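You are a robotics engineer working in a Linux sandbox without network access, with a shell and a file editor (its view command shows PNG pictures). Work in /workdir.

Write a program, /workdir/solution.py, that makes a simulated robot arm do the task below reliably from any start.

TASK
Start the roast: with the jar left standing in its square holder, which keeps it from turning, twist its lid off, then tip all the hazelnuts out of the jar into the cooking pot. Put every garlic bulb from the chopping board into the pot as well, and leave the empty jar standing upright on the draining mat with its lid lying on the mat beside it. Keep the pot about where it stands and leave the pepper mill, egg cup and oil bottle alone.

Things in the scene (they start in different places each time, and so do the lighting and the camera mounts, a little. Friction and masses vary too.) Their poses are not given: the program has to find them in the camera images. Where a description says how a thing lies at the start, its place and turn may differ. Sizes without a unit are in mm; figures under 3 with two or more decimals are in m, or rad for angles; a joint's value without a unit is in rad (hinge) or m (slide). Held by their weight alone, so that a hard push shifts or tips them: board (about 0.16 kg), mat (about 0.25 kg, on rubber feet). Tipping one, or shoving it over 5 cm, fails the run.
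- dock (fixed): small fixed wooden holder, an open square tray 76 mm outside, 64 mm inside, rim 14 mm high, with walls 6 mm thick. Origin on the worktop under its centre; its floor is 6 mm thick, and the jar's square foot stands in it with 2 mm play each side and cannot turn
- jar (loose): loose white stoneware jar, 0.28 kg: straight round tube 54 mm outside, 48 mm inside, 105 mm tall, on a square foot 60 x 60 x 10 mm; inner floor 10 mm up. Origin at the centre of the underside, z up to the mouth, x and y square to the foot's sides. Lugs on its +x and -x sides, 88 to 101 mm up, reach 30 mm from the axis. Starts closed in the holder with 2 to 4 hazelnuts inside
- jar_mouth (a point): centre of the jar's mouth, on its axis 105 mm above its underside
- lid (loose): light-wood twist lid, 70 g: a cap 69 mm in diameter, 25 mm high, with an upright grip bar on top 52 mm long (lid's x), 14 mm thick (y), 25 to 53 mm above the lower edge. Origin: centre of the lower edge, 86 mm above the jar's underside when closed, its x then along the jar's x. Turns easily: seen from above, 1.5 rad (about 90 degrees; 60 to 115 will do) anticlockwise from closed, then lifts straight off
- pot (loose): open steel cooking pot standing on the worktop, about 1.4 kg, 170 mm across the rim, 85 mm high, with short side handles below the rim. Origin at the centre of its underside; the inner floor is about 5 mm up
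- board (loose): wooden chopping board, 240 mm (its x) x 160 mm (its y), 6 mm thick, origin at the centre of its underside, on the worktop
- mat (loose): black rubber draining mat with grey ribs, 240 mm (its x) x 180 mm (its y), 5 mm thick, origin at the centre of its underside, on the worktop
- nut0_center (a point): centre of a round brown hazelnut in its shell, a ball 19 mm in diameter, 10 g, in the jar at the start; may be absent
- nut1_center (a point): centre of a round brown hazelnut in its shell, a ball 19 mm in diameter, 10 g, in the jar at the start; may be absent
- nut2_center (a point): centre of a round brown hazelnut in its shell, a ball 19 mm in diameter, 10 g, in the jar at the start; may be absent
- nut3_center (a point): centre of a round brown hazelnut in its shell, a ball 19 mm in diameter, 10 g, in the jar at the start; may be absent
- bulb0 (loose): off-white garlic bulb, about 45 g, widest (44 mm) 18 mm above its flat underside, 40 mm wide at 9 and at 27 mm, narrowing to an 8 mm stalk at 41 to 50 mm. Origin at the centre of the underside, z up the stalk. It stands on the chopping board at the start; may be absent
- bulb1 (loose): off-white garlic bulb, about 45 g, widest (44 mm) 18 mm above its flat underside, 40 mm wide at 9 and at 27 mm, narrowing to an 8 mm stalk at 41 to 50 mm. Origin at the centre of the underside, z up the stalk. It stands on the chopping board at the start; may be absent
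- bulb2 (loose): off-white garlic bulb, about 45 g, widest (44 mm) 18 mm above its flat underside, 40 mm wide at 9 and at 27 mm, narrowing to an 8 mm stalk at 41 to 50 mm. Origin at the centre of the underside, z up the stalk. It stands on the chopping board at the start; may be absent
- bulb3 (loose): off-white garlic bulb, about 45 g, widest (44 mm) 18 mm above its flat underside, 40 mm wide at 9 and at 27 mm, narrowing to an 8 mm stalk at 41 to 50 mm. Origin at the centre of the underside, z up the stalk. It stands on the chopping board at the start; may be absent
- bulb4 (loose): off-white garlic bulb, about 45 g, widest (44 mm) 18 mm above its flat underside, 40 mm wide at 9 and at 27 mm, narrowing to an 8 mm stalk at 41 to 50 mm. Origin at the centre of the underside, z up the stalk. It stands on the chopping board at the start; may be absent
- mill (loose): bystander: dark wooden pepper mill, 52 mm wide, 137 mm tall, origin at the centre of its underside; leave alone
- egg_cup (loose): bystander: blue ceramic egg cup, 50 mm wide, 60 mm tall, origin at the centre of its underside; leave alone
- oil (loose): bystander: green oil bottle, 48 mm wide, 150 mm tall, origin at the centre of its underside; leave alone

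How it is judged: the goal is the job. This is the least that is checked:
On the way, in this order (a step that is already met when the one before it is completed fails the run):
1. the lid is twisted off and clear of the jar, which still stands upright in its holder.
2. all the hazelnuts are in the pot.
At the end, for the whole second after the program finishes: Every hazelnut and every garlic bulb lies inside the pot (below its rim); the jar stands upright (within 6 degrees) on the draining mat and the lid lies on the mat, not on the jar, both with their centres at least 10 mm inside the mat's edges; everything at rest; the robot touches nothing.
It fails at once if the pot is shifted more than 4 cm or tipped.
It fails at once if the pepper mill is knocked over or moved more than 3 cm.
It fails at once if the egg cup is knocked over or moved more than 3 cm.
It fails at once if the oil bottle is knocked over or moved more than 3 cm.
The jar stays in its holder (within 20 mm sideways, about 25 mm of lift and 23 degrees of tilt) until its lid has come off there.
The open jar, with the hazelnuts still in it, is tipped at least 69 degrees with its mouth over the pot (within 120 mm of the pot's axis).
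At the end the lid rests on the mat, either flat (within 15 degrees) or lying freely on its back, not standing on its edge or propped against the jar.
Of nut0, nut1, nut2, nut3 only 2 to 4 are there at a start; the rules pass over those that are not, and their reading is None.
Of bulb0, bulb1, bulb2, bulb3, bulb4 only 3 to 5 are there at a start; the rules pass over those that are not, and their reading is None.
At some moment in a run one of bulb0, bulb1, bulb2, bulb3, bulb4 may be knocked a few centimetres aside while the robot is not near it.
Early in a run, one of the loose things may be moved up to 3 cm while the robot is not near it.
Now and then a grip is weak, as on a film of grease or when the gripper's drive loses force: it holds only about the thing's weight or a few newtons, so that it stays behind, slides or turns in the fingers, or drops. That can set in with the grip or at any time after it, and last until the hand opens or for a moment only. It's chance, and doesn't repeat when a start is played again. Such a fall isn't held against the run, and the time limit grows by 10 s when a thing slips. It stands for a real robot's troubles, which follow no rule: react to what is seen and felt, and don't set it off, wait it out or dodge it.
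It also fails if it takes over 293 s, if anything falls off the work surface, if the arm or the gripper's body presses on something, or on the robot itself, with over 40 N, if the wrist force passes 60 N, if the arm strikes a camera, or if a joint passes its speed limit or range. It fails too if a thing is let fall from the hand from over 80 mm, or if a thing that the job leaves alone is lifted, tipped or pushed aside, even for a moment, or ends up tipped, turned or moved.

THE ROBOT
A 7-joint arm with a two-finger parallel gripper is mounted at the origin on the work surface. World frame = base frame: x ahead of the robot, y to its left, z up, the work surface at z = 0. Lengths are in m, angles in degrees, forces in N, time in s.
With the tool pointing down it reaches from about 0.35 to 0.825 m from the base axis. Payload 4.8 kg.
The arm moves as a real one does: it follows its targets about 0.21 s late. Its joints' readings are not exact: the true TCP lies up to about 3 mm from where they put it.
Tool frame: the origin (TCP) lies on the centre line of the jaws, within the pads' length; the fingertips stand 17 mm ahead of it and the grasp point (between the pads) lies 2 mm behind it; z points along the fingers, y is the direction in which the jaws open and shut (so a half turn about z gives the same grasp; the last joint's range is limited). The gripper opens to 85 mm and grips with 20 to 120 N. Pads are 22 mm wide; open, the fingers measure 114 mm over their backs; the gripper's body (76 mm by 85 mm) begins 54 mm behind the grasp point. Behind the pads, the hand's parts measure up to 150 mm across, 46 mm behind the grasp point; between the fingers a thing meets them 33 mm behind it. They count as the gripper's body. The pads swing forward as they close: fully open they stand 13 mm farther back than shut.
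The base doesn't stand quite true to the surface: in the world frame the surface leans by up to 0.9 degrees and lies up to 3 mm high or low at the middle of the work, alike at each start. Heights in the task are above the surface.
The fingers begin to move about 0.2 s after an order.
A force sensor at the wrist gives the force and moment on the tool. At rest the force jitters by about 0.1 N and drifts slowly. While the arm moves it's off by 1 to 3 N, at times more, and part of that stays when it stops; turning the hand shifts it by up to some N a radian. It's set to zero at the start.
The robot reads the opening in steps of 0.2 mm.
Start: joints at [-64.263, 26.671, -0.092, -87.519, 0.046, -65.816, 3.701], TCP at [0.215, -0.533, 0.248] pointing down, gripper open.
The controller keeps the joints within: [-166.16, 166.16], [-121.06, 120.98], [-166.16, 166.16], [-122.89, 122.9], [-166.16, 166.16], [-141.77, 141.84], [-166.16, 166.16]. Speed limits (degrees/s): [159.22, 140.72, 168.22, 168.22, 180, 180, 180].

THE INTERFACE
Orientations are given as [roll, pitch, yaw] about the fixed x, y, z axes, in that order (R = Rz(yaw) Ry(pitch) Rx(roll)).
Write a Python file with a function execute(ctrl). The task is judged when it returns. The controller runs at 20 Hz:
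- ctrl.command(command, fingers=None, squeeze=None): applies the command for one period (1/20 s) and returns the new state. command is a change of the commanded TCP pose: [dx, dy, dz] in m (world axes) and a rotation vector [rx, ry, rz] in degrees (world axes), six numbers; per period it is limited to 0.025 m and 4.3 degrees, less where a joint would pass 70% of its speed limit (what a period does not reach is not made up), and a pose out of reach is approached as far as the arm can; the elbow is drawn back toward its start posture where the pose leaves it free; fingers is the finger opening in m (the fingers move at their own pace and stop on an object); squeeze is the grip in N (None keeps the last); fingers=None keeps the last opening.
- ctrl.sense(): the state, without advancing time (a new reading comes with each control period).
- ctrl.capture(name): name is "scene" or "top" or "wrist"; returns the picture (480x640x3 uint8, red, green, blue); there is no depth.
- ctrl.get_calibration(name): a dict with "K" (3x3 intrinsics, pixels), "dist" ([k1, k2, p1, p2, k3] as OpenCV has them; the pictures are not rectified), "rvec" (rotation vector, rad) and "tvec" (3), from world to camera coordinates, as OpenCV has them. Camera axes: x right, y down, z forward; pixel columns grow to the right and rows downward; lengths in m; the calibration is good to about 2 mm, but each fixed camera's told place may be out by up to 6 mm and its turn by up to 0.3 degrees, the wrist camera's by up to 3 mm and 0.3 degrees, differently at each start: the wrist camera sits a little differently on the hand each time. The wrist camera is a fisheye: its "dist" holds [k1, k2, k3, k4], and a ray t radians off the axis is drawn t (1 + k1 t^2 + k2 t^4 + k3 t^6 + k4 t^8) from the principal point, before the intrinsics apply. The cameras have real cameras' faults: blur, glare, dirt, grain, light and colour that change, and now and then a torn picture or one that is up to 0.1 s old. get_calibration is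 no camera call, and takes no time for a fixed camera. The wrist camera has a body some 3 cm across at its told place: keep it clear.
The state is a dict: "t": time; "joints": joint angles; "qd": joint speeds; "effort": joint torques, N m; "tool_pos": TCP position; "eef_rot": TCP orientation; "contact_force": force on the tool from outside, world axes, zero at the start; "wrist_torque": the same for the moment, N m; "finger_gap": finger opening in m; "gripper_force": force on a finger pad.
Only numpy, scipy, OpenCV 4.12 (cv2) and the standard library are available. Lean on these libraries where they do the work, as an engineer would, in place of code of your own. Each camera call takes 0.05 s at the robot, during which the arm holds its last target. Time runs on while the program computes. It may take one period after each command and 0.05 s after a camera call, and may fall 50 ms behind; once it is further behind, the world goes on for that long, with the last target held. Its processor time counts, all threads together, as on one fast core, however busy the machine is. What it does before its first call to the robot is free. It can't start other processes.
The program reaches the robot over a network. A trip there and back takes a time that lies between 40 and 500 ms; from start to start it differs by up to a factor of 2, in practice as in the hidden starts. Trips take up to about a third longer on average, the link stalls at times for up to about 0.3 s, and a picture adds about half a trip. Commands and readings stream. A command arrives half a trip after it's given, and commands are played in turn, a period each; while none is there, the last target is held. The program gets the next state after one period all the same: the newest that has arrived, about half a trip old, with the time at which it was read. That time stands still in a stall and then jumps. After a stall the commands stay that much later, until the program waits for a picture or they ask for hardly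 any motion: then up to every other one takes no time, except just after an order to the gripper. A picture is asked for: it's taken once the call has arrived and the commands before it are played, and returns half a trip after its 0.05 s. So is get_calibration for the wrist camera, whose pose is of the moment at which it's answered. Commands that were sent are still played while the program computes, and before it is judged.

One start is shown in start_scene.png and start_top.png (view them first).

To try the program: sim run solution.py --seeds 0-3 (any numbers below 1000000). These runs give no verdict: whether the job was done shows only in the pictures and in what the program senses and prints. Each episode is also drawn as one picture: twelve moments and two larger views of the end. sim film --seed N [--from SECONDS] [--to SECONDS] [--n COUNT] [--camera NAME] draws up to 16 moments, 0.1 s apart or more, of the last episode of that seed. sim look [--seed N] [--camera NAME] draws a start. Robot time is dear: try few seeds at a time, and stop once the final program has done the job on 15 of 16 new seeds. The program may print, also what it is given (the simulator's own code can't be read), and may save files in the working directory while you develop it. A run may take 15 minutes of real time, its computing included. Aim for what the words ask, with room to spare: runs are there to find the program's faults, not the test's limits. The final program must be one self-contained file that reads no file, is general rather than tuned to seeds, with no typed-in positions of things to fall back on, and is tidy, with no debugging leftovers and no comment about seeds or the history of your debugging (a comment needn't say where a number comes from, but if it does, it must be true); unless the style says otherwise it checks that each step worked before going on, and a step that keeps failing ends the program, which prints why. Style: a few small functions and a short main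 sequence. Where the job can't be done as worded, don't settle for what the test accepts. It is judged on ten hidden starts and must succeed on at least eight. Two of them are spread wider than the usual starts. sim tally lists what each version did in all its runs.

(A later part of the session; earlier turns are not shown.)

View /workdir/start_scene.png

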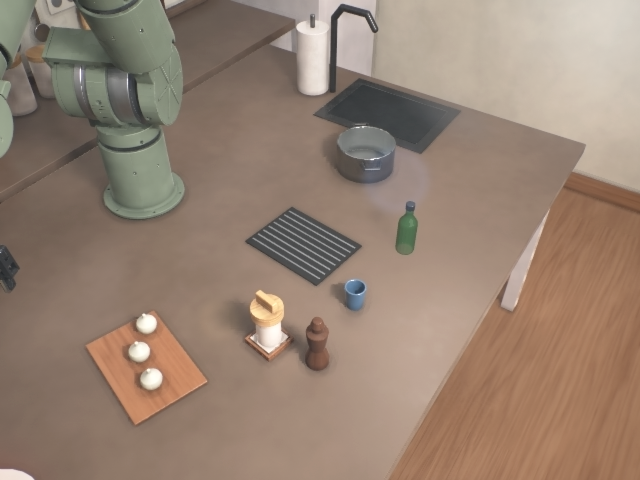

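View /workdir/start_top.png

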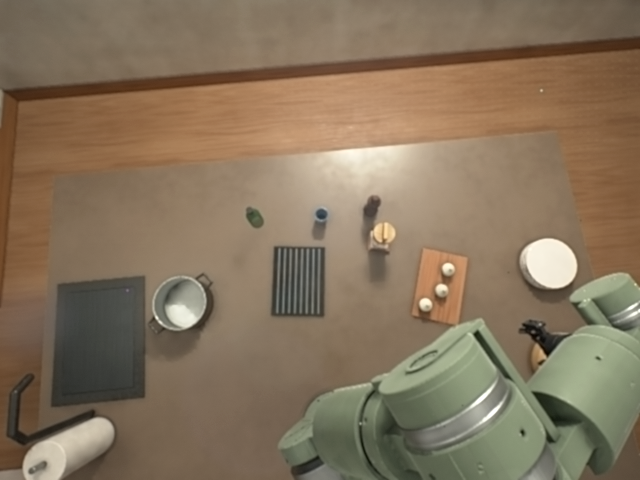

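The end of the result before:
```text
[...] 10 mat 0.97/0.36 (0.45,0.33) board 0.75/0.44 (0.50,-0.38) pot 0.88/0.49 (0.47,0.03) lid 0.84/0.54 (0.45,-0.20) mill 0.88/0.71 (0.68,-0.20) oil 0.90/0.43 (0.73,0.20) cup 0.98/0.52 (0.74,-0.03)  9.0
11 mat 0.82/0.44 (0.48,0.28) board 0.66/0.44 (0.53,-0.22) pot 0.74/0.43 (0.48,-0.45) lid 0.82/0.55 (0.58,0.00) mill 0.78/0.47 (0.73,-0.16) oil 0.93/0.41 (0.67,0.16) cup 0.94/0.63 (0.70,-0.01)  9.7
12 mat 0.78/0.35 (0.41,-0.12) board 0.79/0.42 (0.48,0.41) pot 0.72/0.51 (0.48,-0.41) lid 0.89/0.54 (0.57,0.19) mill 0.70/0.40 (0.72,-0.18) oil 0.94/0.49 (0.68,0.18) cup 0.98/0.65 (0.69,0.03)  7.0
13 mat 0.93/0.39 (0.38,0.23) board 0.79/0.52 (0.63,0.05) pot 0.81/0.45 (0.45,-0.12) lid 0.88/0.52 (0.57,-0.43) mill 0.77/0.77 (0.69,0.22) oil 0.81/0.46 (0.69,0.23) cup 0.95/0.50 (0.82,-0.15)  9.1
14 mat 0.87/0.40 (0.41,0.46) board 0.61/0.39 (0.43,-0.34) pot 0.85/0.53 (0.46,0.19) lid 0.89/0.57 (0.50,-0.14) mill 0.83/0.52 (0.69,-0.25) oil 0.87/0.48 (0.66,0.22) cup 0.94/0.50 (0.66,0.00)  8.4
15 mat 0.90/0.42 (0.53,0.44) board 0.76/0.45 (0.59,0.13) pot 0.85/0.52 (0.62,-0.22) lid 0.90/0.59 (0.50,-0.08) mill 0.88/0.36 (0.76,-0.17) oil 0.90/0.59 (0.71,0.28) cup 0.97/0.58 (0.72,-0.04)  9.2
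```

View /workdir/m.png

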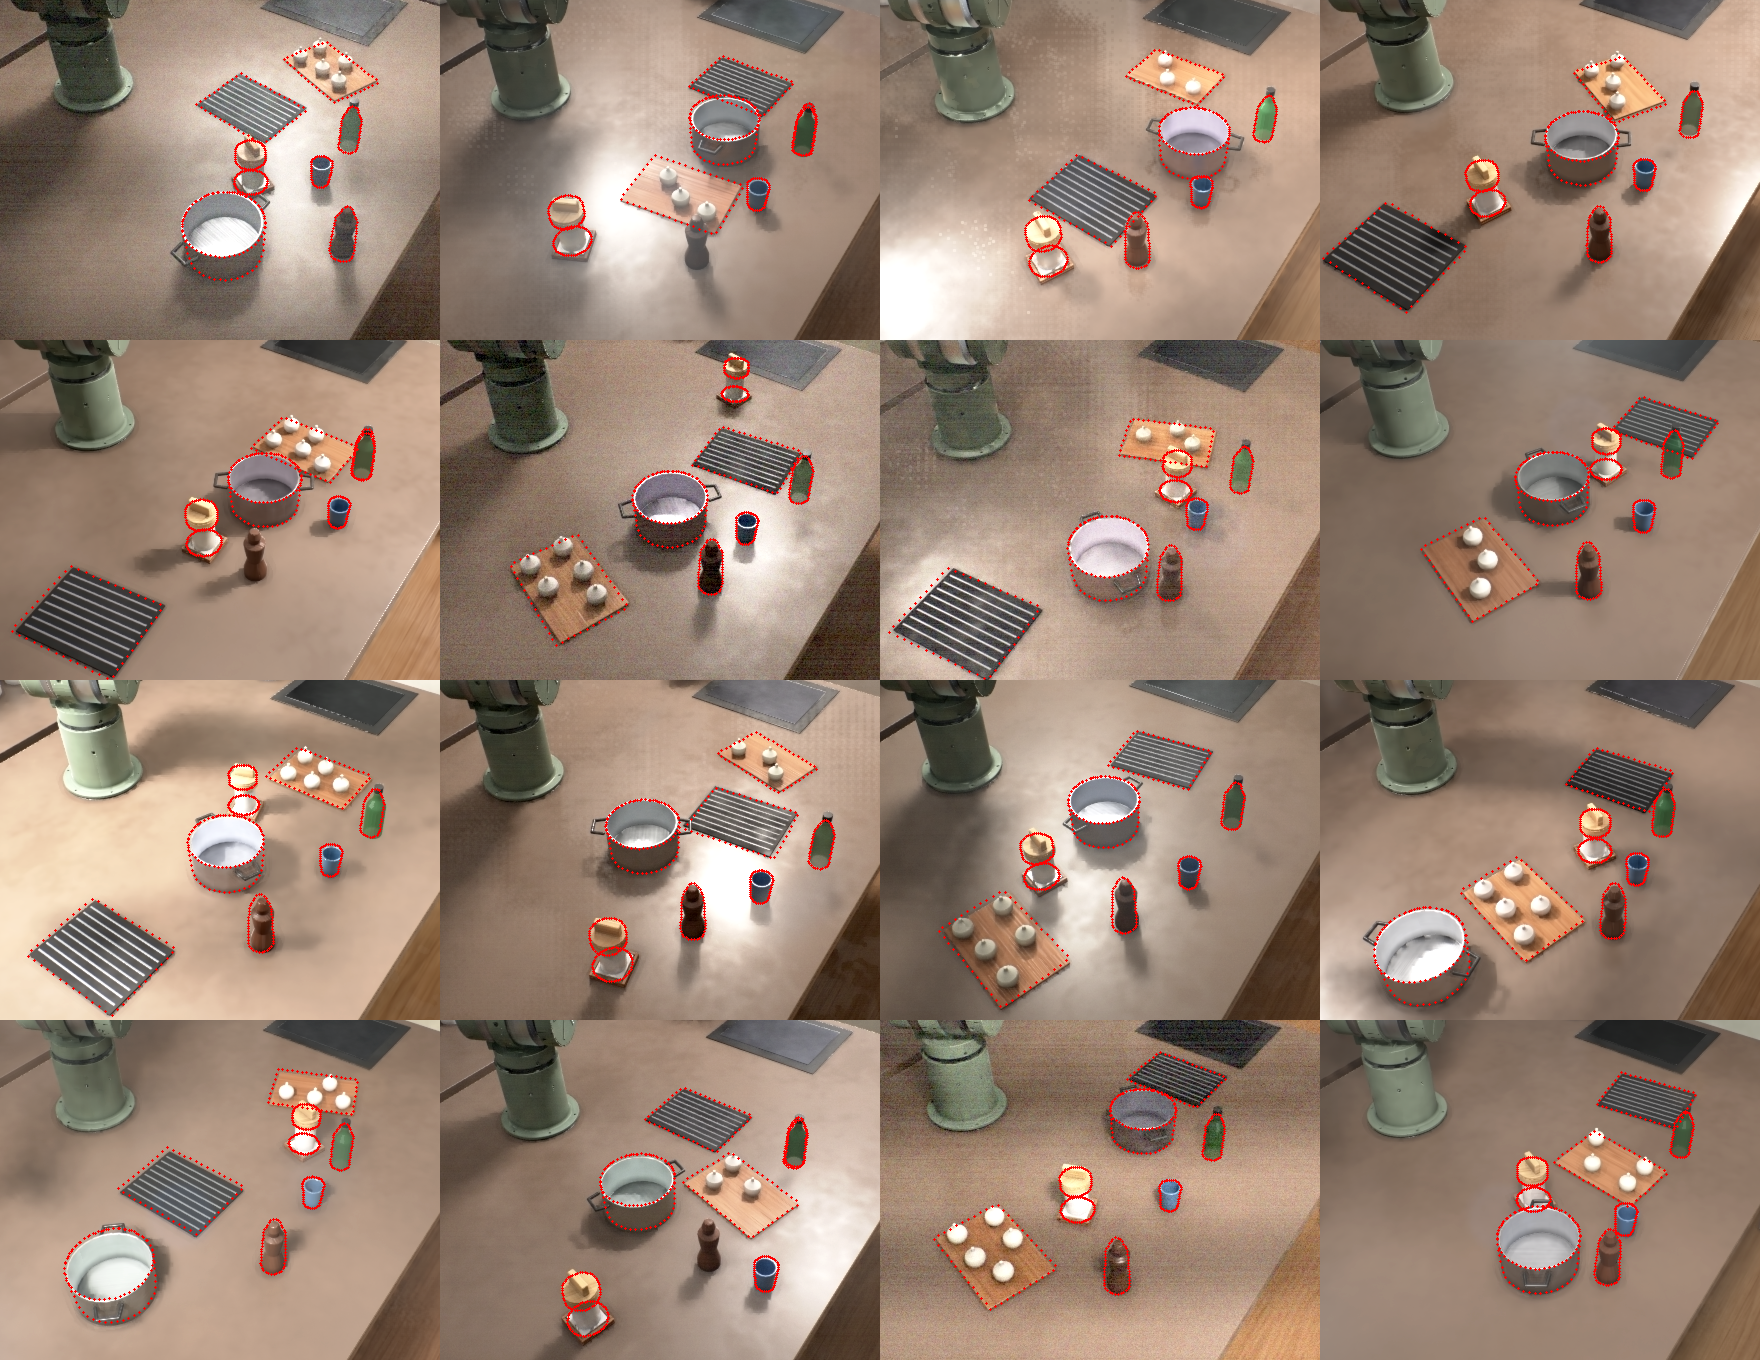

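```bash
cd /workdir; cat > probe2.py <<'E'
import numpy as np, cv2, pickle, time
E
sed -n '1,/^if __name__/p' vis.py | head -n -1 >> probe2.py; cat >> probe2.py <<'E'
def down(yaw,tilt=0,roll=0): return Rot.from_euler('ZYZ',[yaw,-tilt,0],degrees=True)*Rot.from_euler('x',180,degrees=True)*Rot.from_euler('z',roll,degrees=True)
def execute(ctrl):
    log=[]; pics=[]; s=ctrl.sense()
    V=[View(ctrl.capture(n),ctrl.get_calibration(n)) for n in('top','scene')]
    pos={n:(scan(V,M[n],np.radians(np.arange(-30,31,7.5)),step=.007) if n in('mat','board') else scan(V,M[n]))[0][1:] for n in('mat','board','pot','lid')}
    st=dict(p=s['tool_pos'].copy(),R=Rot.from_euler('xyz',s['eef_rot'],degrees=True))
    def step(p,R,**k):
        s=ctrl.command(np.r_[p-st['p'],(R*st['R'].inv()).as_rotvec(degrees=True)],**k); st['p'],st['R']=p,R
        log.append(dict(s,cp=p,cR=R.as_quat())); return s
    def move(p,R,wait=14,v=.3,**k):
        p=np.array(p,float); p0,R0=st['p'],st['R']; rv=(R*R0.inv()).as_rotvec()
        n=int(max(np.linalg.norm(p-p0)/v,np.linalg.norm(rv)/.9,.3)*1.5*20)
        for i in range(1,n+1):
            u=i/n;u=u*u*(3-2*u); step(p0+u*(p-p0),Rot.from_rotvec(u*rv)*R0,**k)
        for i in range(wait): s=step(p,R)
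        if wait: print(round(s['t'],1),np.round(s['joints']),'err',np.round((s['tool_pos']-p)*1000,1),np.round((Rot.from_euler('xyz',s['eef_rot'],degrees=True)*R.inv()).as_rotvec(degrees=True),2),'F',np.round(s['contact_force'],1))
    def pic(tag): pics.append((tag,ctrl.capture('wrist'),ctrl.get_calibration('wrist'),ctrl.sense()))
    for n in sorted(pos,key=lambda n:pos[n][1]):
        x,y=pos[n][:2]; az=np.degrees(np.arctan2(y,x))
        if n=='lid':
            move([x,y,.25],down(az),wait=0)
            for a in(-90,0,90): move([x,y,.21],down(az+a)); pic(n)
            move([x,y,.25],down(az),wait=0)
        else:
            move([x-.03*np.cos(np.radians(az)),y-.03*np.sin(np.radians(az)),.22],down(az)); pic(n)
        if n=='pot':
            move([x,y,.25],down(az,60)); move([x,y,.25],down(az,60,75),wait=0);move([x,y,.25],down(az,60,150)); pic('t');move([x,y,.25],down(az,60,75),wait=0);move([x,y,.25],down(az,60,0),wait=0);move([x,y,.25],down(az,0,0),wait=0)
    for x,y in[(.45,.3),(.42,0),(.7,0),(.45,-.3)]:
        az=np.degrees(np.arctan2(y,x))
        move([x,y,.3],down(az,55)); move([x,y,.3],down(az+25,55))
    move([.4,-.1,.3],down(0))
    pickle.dump((log,pics,pos),open('/workdir/d/q%d.pkl'%(time.time()*1000),'wb'))
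E
time sim run probe2.py --seeds 2; ls pics
```

```text
seed 2: ran (55.89 s, 2.16 s of it while the program computed)
  peaks (forces smoothed over 0.04 s; joint_speed as a share of its limit): {'wrist_N': 1.31, 'joint_speed': 0.69}
  printed:
    4.1 [-47.  24.   3. -97.  -2. -60.   5.] err [-1.9 -1.   0.6] [-0.16  0.16 -0.  ] F [-0.1 -0.1  0.2]
    8.8 [-14.  24. -10. -99.   5. -57.  90.] err [ 1.2  1.2 -0.7] [ 0.13  0.07 -0.06] F [-0.3 -0.4 -0.2]
    12.3 [ -24.   20.    3. -103.   -1.  -57.    5.] err [-1.7 -0.2  0.4] [-0.09  0.03  0.06] F [0.4 0.4 0. ]
    15.9 [ -27.   20.    6. -104.   -3.  -57.  -84.] err [-1.1 -0.9  1.5] [-0.11 -0.04  0.1 ] F [-0.8  1.7  0.1]
    20.7 [  6.  23.  -0. -97.   0. -59.   4.] err [0.3 0.5 0.7] [ 0.   -0.08  0.04] F [ 0.1  1.1 -0.2]
    23.4 [  16.   12.  -21. -123.   86.   -8.  -88.] err [-14.6  -1.4 -13.9] [ 0.03 14.86  0.57] F [-0.3  1.1  0.4]
    28.4 [  23.   64.  -68. -123.  146.  -93.   30.] err [ 56.5 -32.4   5.8] [  5.38 -12.3    9.39] F [-0.7 -0.3 -0.3]
    36.8 [ 37.  43. -10. -67.   3. -86.  -4.] err [ 56.4 -32.2   6.1] [-11.04  12.     0.31] F [-0.   0.9 -0.3]
    39.4 [  53.    9.  -21. -118.    1.  -15.   -0.] err [ 56.7 -32.3   6.7] [-10.44  12.22  -2.3 ] F [-0.7  0.8  0.2]
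    40.8 [  23.    7.   -4. -112.   39.  -33.  -64.] err [ 55.4 -33.6   3.3] [-14.9    7.23  -5.56] F [-1.2  0.7  0.3]
    43.2 [  76.   17.  -67. -123.   11.  -14.    8.] err [ 56.9 -23.4   4. ] [-1.61 16.4  -3.71] F [-0.1  0.9  0.2]
    44.6 [  33.    3.  -40. -119.   33.  -25.  -49.] err [ 53.7 -25.9  -0.7] [-7.97 15.15 -9.28] F [-0.6  0.8  0.4]
    46.7 [ 28.  38. -35. -84.  23. -27.  -3.] err [ 57.4 -23.7   5.1] [-0.67 16.71 -9.01] F [-0.4  0.3  0.5]
    48.1 [ -3.  26.  -2. -89.  24. -30. -38.] err [ 55.1 -23.9  -1.1] [-7.93 15.15 -9.14] F [-0.2  0.4  0.3]
    50.8 [  16.   26.  -45. -108.    8.  -18.   14.] err [ 53.5 -26.8  -0.4] [ 8.62 14.82 -9.32] F [-0.2  0.5 -0.2]
    52.2 [ -28.   10.   -8. -112.   26.  -23.  -38.] err [ 53.5 -24.2   0.3] [ 1.7  17.01 -9.54] F [0.3 1.2 0.4]
    54.5 [ -2.  25.  -3. -87.  -8. -85.   1.] err [ 54.4 -25.8   0.1] [-8.26 17.06 -4.92] F [-0.1  0.7 -0.4]
seed 2 drawn, picture: /workdir/pics/film_17_2.png
1 run
film_17_2.png
look_1.png
look_2.png

real	1m40.618s
user	0m0.042s
sys	0m0.007s
```

```bash
cd /workdir; cat > fit.py <<'E'
import pickle,glob,numpy as np,cv2
from scipy.optimize import least_squares
from scipy.spatial.transform import Rotation as Rot
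log,pics,pos=pickle.load(open(sorted(glob.glob('d/q*'))[0],'rb'))
print(pos)
L=log[::4]
Q=np.radians([s['joints'] for s in L]); P=np.array([s['tool_pos'] for s in L]); E=Rot.from_euler('xyz',[s['eef_rot'] for s in L],degrees=True)
import itertools
def fk(x,sg):
    R=Rot.identity(len(Q)); p=np.zeros((len(Q),3)); o=x[:24].reshape(8,3)
    for i,a in enumerate('zyzyzyz'):
        p=p+R.apply(o[i]); R=R*Rot.from_euler(a,sg[i]*Q[:,i])
    return p+R.apply(o[7]), R*Rot.from_rotvec(x[24:])
best=[]
for sg in itertools.product([1,-1],repeat=7):
    R=fk(np.zeros(27),sg)[1]; d=R.inv()*E; best.append(((d*d.mean().inv()).magnitude().mean(),sg,d.mean().as_rotvec()))
best.sort(key=lambda b:b[0]); print(best[:2]); sg=best[0][1]
def res(x):
    p,R=fk(x,sg); return np.r_[(p-P).ravel(),(R.inv()*E).as_rotvec().ravel(),1e-4*x[:24]*np.tile([10,10,1],8)]
r=least_squares(res,np.r_[np.zeros(24),best[0][2]]); print(np.round(r.x[:24].reshape(8,3),4),np.degrees(r.x[24:]),np.abs(r.fun).max(), r.fun.std())
for t,im,c,s in pics:
    R=Rot.from_rotvec(c['rvec']); T=Rot.from_euler('xyz',s['eef_rot'],degrees=True)
    print(t,np.round(T.inv().apply(-R.inv().apply(c['tvec'])-s['tool_pos']),4),np.round((T.inv()*R.inv()).as_euler('xyz',degrees=True),2))
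ims=[p[1][...,::-1] for p in pics]
cv2.imwrite('m.png',np.vstack([np.hstack(ims[i:i+2]) for i in (0,2)]+[np.hstack([ims[4],ims[6]])]))
for s in log[30:75:2]: print(round(s['t'],2),np.round((s['tool_pos']-s['cp'])*1000,1),np.round(s['contact_force'],1))
E
python3 fit.py
```

View /workdir/m.png

View /workdir/pics/film_17_2.png

```text
{'mat': array([ 0.377, -0.429,  0.   ,  0.   ]), 'board': array([ 0.491     ,  0.306     ,  0.        , -0.52359878]), 'pot': array([0.56 , 0.015, 0.   , 0.   ]), 'lid': array([ 0.455, -0.22 ,  0.   ,  0.   ])}
[(np.float64(3.9927976009237053e-16), (1, 1, 1, -1, 1, -1, 1), array([1.74101798e-18, 3.48782630e-16, 3.14155464e+00])), (np.float64(0.5587877501807882), (1, 1, 1, 1, -1, -1, -1), array([ 3.09417896, -0.18836007, -0.37959015]))]
[[ 0.     -0.      0.1735]
 [ 0.      0.0548  0.1735]
 [-0.      0.0548  0.2317]
 [ 0.     -0.0416  0.2317]
 [ 0.     -0.0416  0.2006]
 [-0.     -0.0319  0.2006]
 [-0.     -0.0319  0.1743]
 [-0.     -0.      0.1743]] [-1.66990254e-16  8.25606811e-15  1.79997822e+02] 5.479999729136493e-05 3.093922634459147e-06
mat [ 0.084 -0.018 -0.125] [-1.890e+01  3.000e-02  8.996e+01]
lid [ 0.084 -0.018 -0.125] [-1.890e+01  3.000e-02  8.996e+01]
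lid [ 0.084 -0.018 -0.125] [-1.889e+01  3.000e-02  8.996e+01]
lid [ 0.084  -0.0179 -0.125 ] [-1.890e+01  3.000e-02  8.996e+01]
pot [ 0.084  -0.0179 -0.125 ] [-1.890e+01  3.000e-02  8.996e+01]
t [ 0.084  -0.0179 -0.125 ] [-1.890e+01  3.000e-02  8.996e+01]
board [ 0.084  -0.0179 -0.125 ] [-1.889e+01  4.000e-02  8.996e+01]
4.03 [-0.8 -1.2  2.1] [ 0.6 -0.1 -0.3]
4.13 [-1.9 -1.   0.6] [-0.1 -0.1  0.2]
4.51 [-4.5 -3.5 -1.9] [-0.1  0.4  0.3]
4.61 [-10.3 -17.1  -3.2] [ 0.2 -0.5  0.6]
4.71 [-18.7 -35.3  -6. ] [-0.4 -1.   0.8]
4.81 [-25.6 -54.1  -9. ] [ 0.8  0.3 -0.8]
4.91 [-32.1 -68.1 -11. ] [-0.4 -1.8 -1. ]
5.01 [-36.  -73.6 -12.1] [-0.5 -1.6 -2.2]
5.11 [-35.3 -74.8 -10.8] [ 0.3 -2.1 -2.3]
5.21 [-31.1 -71.3  -9. ] [ 0.7 -1.  -2.4]
5.31 [-26.1 -62.   -7. ] [-0.4  1.3 -2.8]
5.41 [-18.5 -46.9  -4.7] [-1.5  2.5 -0.6]
5.51 [ -8.6 -27.3  -1.6] [-2.1  0.9  0. ]
5.61 [ -1.8 -12.3   1. ] [-0.1  1.8  0.7]
5.71 [ 0.6 -4.5  2.1] [1.2 0.4 0.2]
5.81 [ 1.6 -0.3  3.1] [ 0.4  0.8 -0.4]
5.91 [ 0.4 -0.2  4.4] [ 0.4 -0.4  0.5]
6.01 [-2.  -1.4  5. ] [-0.2  0.  -0.1]
6.11 [-4.3 -1.8  4.3] [-0.   0.3  0.1]
6.21 [-6.1 -0.9  3.5] [-0.1  0.6 -0.3]
6.31 [-7.  -0.4  4. ] [ 0.1  0.8 -0.3]
6.41 [-6.8 -0.4  4.7] [-0.2 -0.2 -0.2]
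6.51 [-6.9 -0.4  5.1] [ 0.2 -0.   0.3]
```

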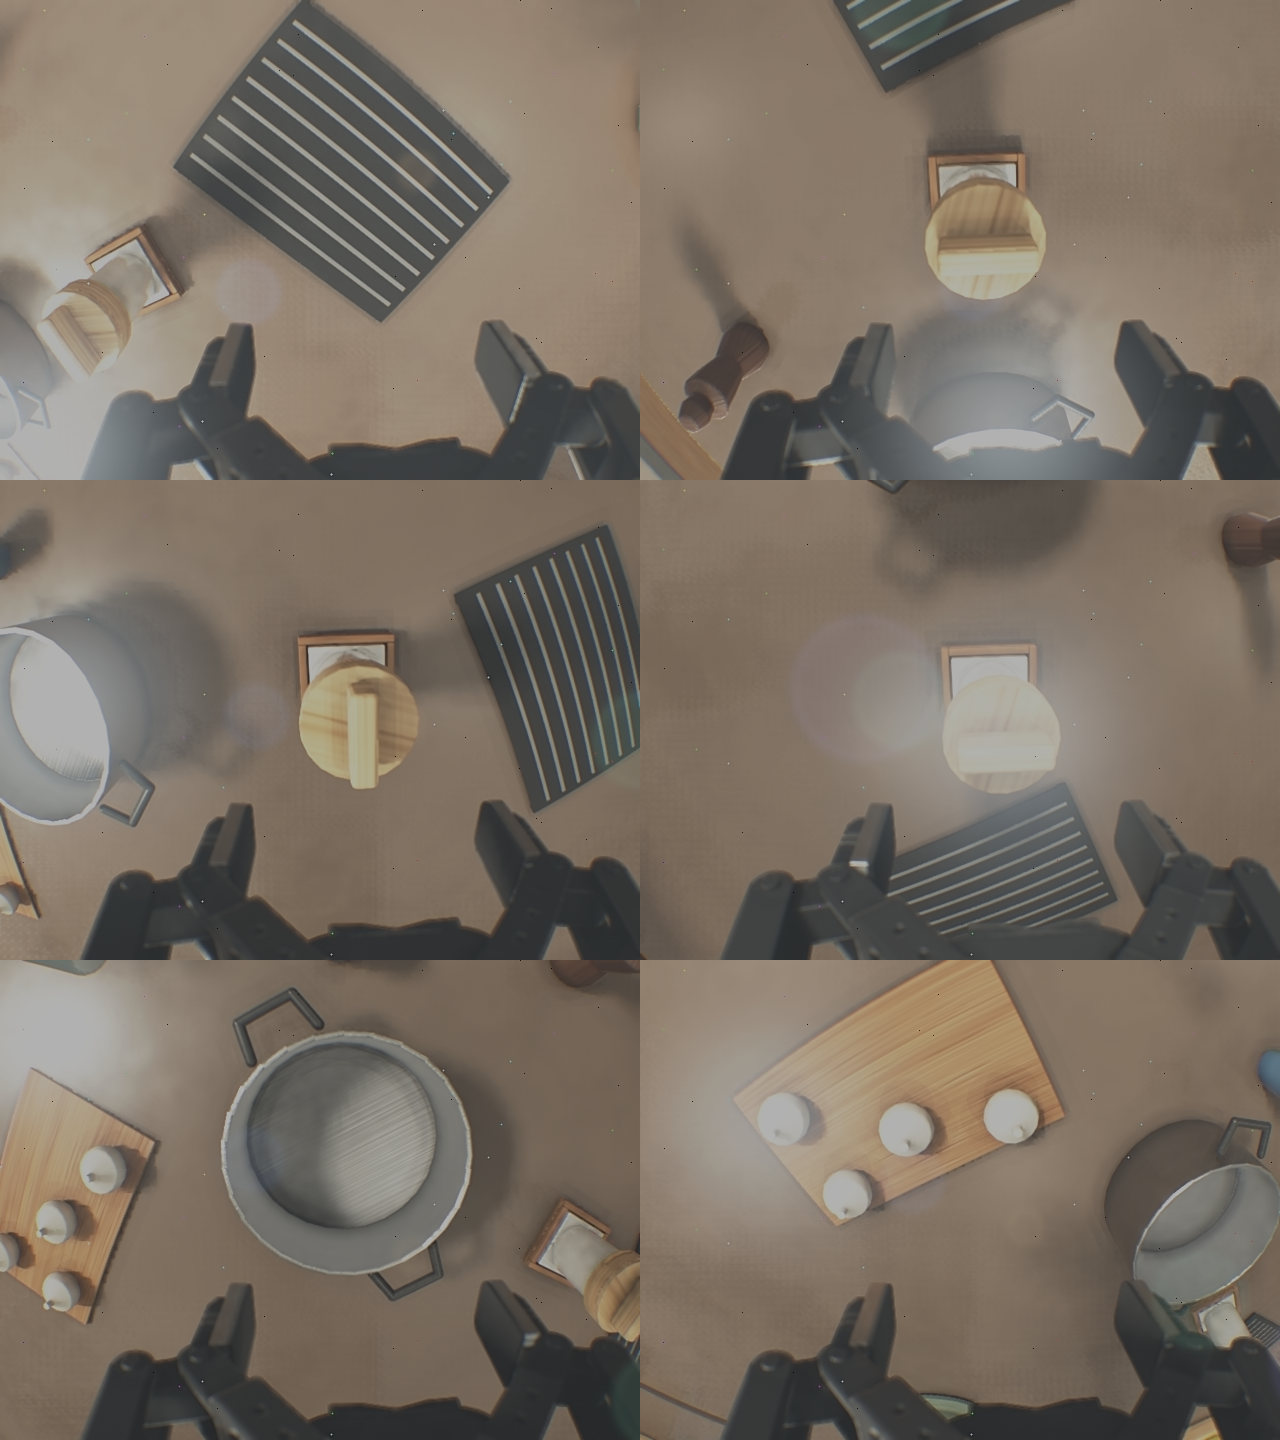

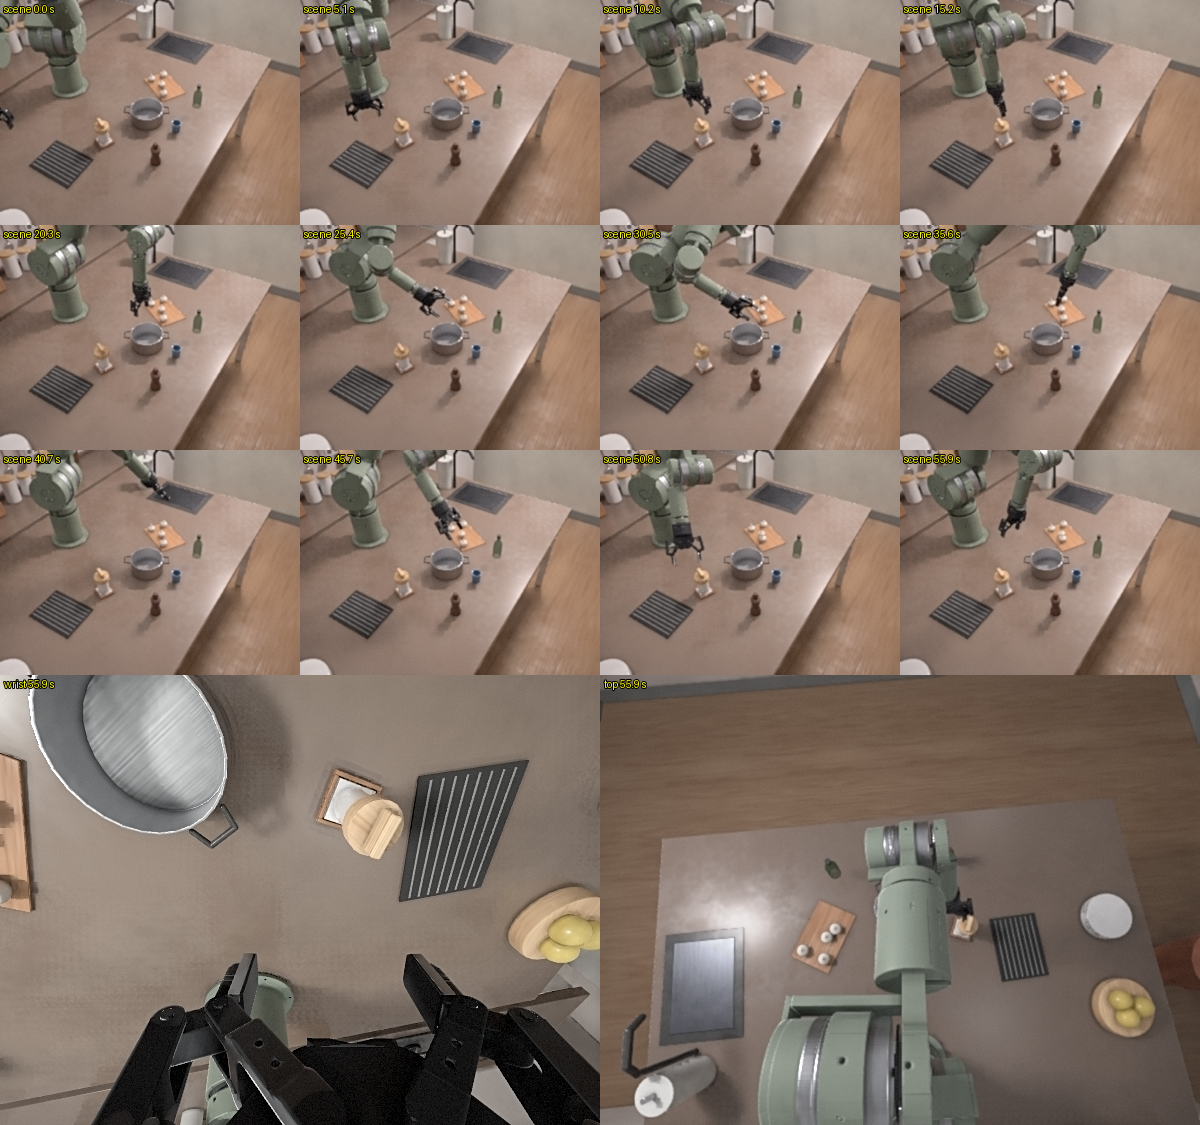

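```bash
cd /workdir; cat > kin.py <<'E'
import numpy as np,pickle,glob
from scipy.spatial.transform import Rotation as Rot
O=np.array([[0,0,.347],[0,0,0],[0,.1096,.4634],[0,0,0],[0,-.0832,.4012],[0,0,0],[0,-.0638,0]]); SG=[1,1,1,-1,1,-1,1]
Q0=np.radians([-64.263, 26.671, -0.092, -87.519, 0.046, -65.816, 3.701])
def fk(q):
    R=np.eye(3);p=np.zeros(3);A=[];Ps=[]
    for i,a in enumerate([2,1,2,1,2,1,2]):
        p=p+R@O[i]; ax=R[:,a]*SG[i]; A.append(ax);Ps.append(p); R=Rot.from_rotvec(ax*q[i]).as_matrix()@R
    p=p+R[:,2]*.3486; A=np.array(A)
    return p,R@np.diag([-1,-1,1]),np.vstack([np.cross(A,p-np.array(Ps)).T,A.T])
def down(yaw,tilt=0,roll=0): return Rot.from_euler('ZYZ',[yaw,-tilt,0],degrees=True)*Rot.from_euler('x',180,degrees=True)*Rot.from_euler('z',roll,degrees=True)
def track(q,p,R,w,k):
    for _ in range(2):
        p0,R0,J=fk(q); e=np.r_[p-p0,Rot.from_matrix(R@R0.T).as_rotvec()]; Ji=np.linalg.pinv(J)
        q=q+Ji@e+(np.eye(7)-Ji@J)@(w*(Q0-q))*k/2
    return q
if __name__=='__main__':
    log,_,_=pickle.load(open(sorted(glob.glob('d/q*'))[0],'rb'))
    Q=np.radians([s['joints'] for s in log]); print(fk(Q[0])[0],log[0]['tool_pos'])
    A=[];b=[]
    for i in range(0,len(Q)-4):
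        if abs(Q[i,3])>2.1 or log[i+4]['t']-log[i]['t']>.21: continue
        n=np.linalg.svd(fk((Q[i]+Q[i+4])/2)[2])[2][-1]; A.append(n*(Q0-Q[i+2])); b.append(n@(Q[i+4]-Q[i])/4)
    A=np.array(A);b=np.array(b);w=np.linalg.lstsq(A,b,rcond=None)[0];print(w.round(4),b.std(),(A@w-b).std())
    for s in log[::12]: print(round(s['t'],1),np.round(s['joints']))
E
python3 kin.py
```

```text
[ 0.21477108 -0.53289952  0.24748694] [ 0.21469499 -0.53292584  0.24760308]
[ 0.0017  0.0183  0.0078  0.0808  0.0219 -0.0154 -0.0024] 0.01178509605892236 0.007148994304579705
2.5 [-64.  27.  -0. -88.   0. -66.   4.]
3.1 [-59.  25.   1. -92.  -0. -63.   4.]
3.7 [-48.  23.   4. -97.  -2. -60.   5.]
4.6 [-47.  24.   3. -96.  -1. -60.   5.]
5.2 [ -37.   19.    4. -100.   -1.  -60.    5.]
5.8 [ -27.   17.    7. -101.   -2.  -62.    7.]
6.4 [ -24.   18.    2. -101.   -1.  -62.   20.]
7.0 [ -19.   21.   -3. -100.    1.  -60.   46.]
7.6 [-15.  23.  -9. -99.   3. -59.  73.]
8.2 [-13.  24. -11. -99.   5. -58.  89.]
9.1 [-14.  24.  -9. -99.   5. -57.  90.]
9.7 [-16.  24.  -8. -99.   4. -57.  86.]
10.3 [ -19.   22.   -3. -101.    1.  -57.   65.]
10.9 [ -23.   21.    2. -102.   -1.  -57.   37.]
11.5 [ -25.   20.    4. -103.   -2.  -57.   13.]
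12.1 [ -25.   20.    4. -103.   -2.  -57.    6.]
13.0 [ -23.   21.    2. -103.   -1.  -57.    4.]
13.6 [ -24.   21.    3. -103.   -1.  -57.   -9.]
14.2 [ -26.   20.    6. -103.   -2.  -57.  -37.]
14.8 [ -28.   20.    8. -104.   -3.  -57.  -65.]
15.4 [ -28.   20.    9. -104.   -3.  -57.  -81.]
16.2 [ -26.   20.    5. -104.   -2.  -57.  -84.]
16.9 [ -24.   20.    3. -103.   -1.  -57.  -80.]
17.4 [ -20.   21.   -2. -100.    1.  -59.  -59.]
18.1 [-16.  22.  -8. -98.   3. -61. -30.]
18.6 [-13.  22. -11. -96.   5. -62.  -7.]
19.2 [-12.  22. -11. -96.   5. -63.   0.]
19.9 [  0.  21.  -3. -99.   2. -60.   3.]
20.4 [  6.  23.  -0. -97.   0. -59.   4.]
21.3 [  6.  23.  -1. -97.   0. -58.   4.]
21.9 [  13.   15.   -7. -113.    0.  -32.    5.]
22.5 [  24.   13.  -21. -122.   41.   -4.  -37.]
23.1 [  16.   12.  -21. -122.   86.   -8.  -87.]
23.7 [  16.   12.  -21. -123.   87.   -8.  -88.]
24.3 [  11.   13.  -23. -123.   92.  -18.  -81.]
24.9 [  11.   20.  -35. -123.  103.  -37.  -67.]
25.5 [  22.   40.  -58. -123.  117.  -65.  -48.]
26.1 [  28.   57.  -72. -123.  125.  -85.  -34.]
26.7 [  24.   60.  -71. -123.  131.  -91.  -14.]
27.3 [  22.   62.  -69. -123.  140.  -94.   13.]
27.9 [  22.   64.  -68. -123.  146.  -93.   29.]
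28.8 [  23.   64.  -68. -123.  146.  -93.   30.]
29.4 [  22.   64.  -68. -121.  142.  -92.   22.]
30.0 [  21.   61.  -70. -116.  131.  -88.    1.]
30.6 [  24.   58.  -72. -110.  120.  -80.  -19.]
31.2 [  25.   51.  -68. -108.  113.  -71.  -28.]
31.8 [  27.   45.  -64. -106.  105.  -58.  -40.]
32.4 [  34.   40.  -61. -105.   93.  -41.  -56.]
33.0 [  39.   35.  -55. -105.   84.  -26.  -67.]
33.6 [  40.   37.  -55. -101.   65.  -30.  -49.]
34.2 [ 30.  47. -50. -75.  37. -65. -23.]
34.8 [ 16.  54. -34. -52.  22. -93. -12.]
35.4 [ 21.  50. -25. -58.  14. -92.  -9.]
36.0 [ 35.  45. -17. -66.   8. -87.  -7.]
36.6 [ 38.  44. -11. -67.   4. -86.  -5.]
37.5 [ 36.  42.  -8. -69.   2. -84.  -3.]
38.1 [ 41.  26. -12. -90.   3. -58.  -3.]
38.7 [  50.   10.  -19. -114.    2.  -23.   -1.]
39.3 [  53.    9.  -21. -118.    1.  -15.   -0.]
39.9 [  42.    7.  -13. -118.   13.  -18.  -20.]
40.5 [  23.    7.   -5. -113.   39.  -32.  -63.]
41.1 [  22.    7.   -4. -112.   39.  -33.  -64.]
41.7 [  27.    2.  -11. -119.   29.  -25.  -45.]
42.3 [  72.   10.  -57. -122.    7.  -14.    1.]
42.9 [  76.   17.  -67. -123.   10.  -14.    8.]
43.5 [  76.   17.  -67. -123.   11.  -14.    8.]
44.1 [  39.    3.  -43. -121.   27.  -22.  -39.]
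44.7 [  33.    3.  -40. -119.   33.  -25.  -49.]
45.3 [  31.   10.  -38. -114.   36.  -25.  -45.]
45.9 [ 30.  32. -38. -93.  32. -25. -19.]
46.5 [ 28.  39. -36. -84.  25. -28.  -4.]
47.1 [ 25.  36. -31. -85.  19. -26.  -3.]
47.7 [ -1.  26.  -4. -89.  24. -30. -37.]
48.3 [ -3.  26.  -2. -89.  24. -30. -38.]
48.9 [ -1.  23.  -7. -95.  21. -26. -30.]
49.5 [  11.   21.  -28. -105.   14.  -19.   -6.]
50.1 [  16.   25.  -44. -107.   11.  -18.   10.]
50.7 [  16.   26.  -45. -108.    8.  -18.   14.]
51.3 [   5.   20.  -34. -110.    7.  -17.    4.]
51.9 [ -28.   10.   -8. -112.   25.  -23.  -37.]
52.5 [ -28.   10.   -8. -112.   25.  -24.  -37.]
53.1 [ -12.   12.  -12. -105.    1.  -43.  -11.]
53.7 [ -4.  21.  -5. -91.  -7. -76.  -0.]
54.3 [ -2.  25.  -3. -87.  -8. -85.   1.]
```

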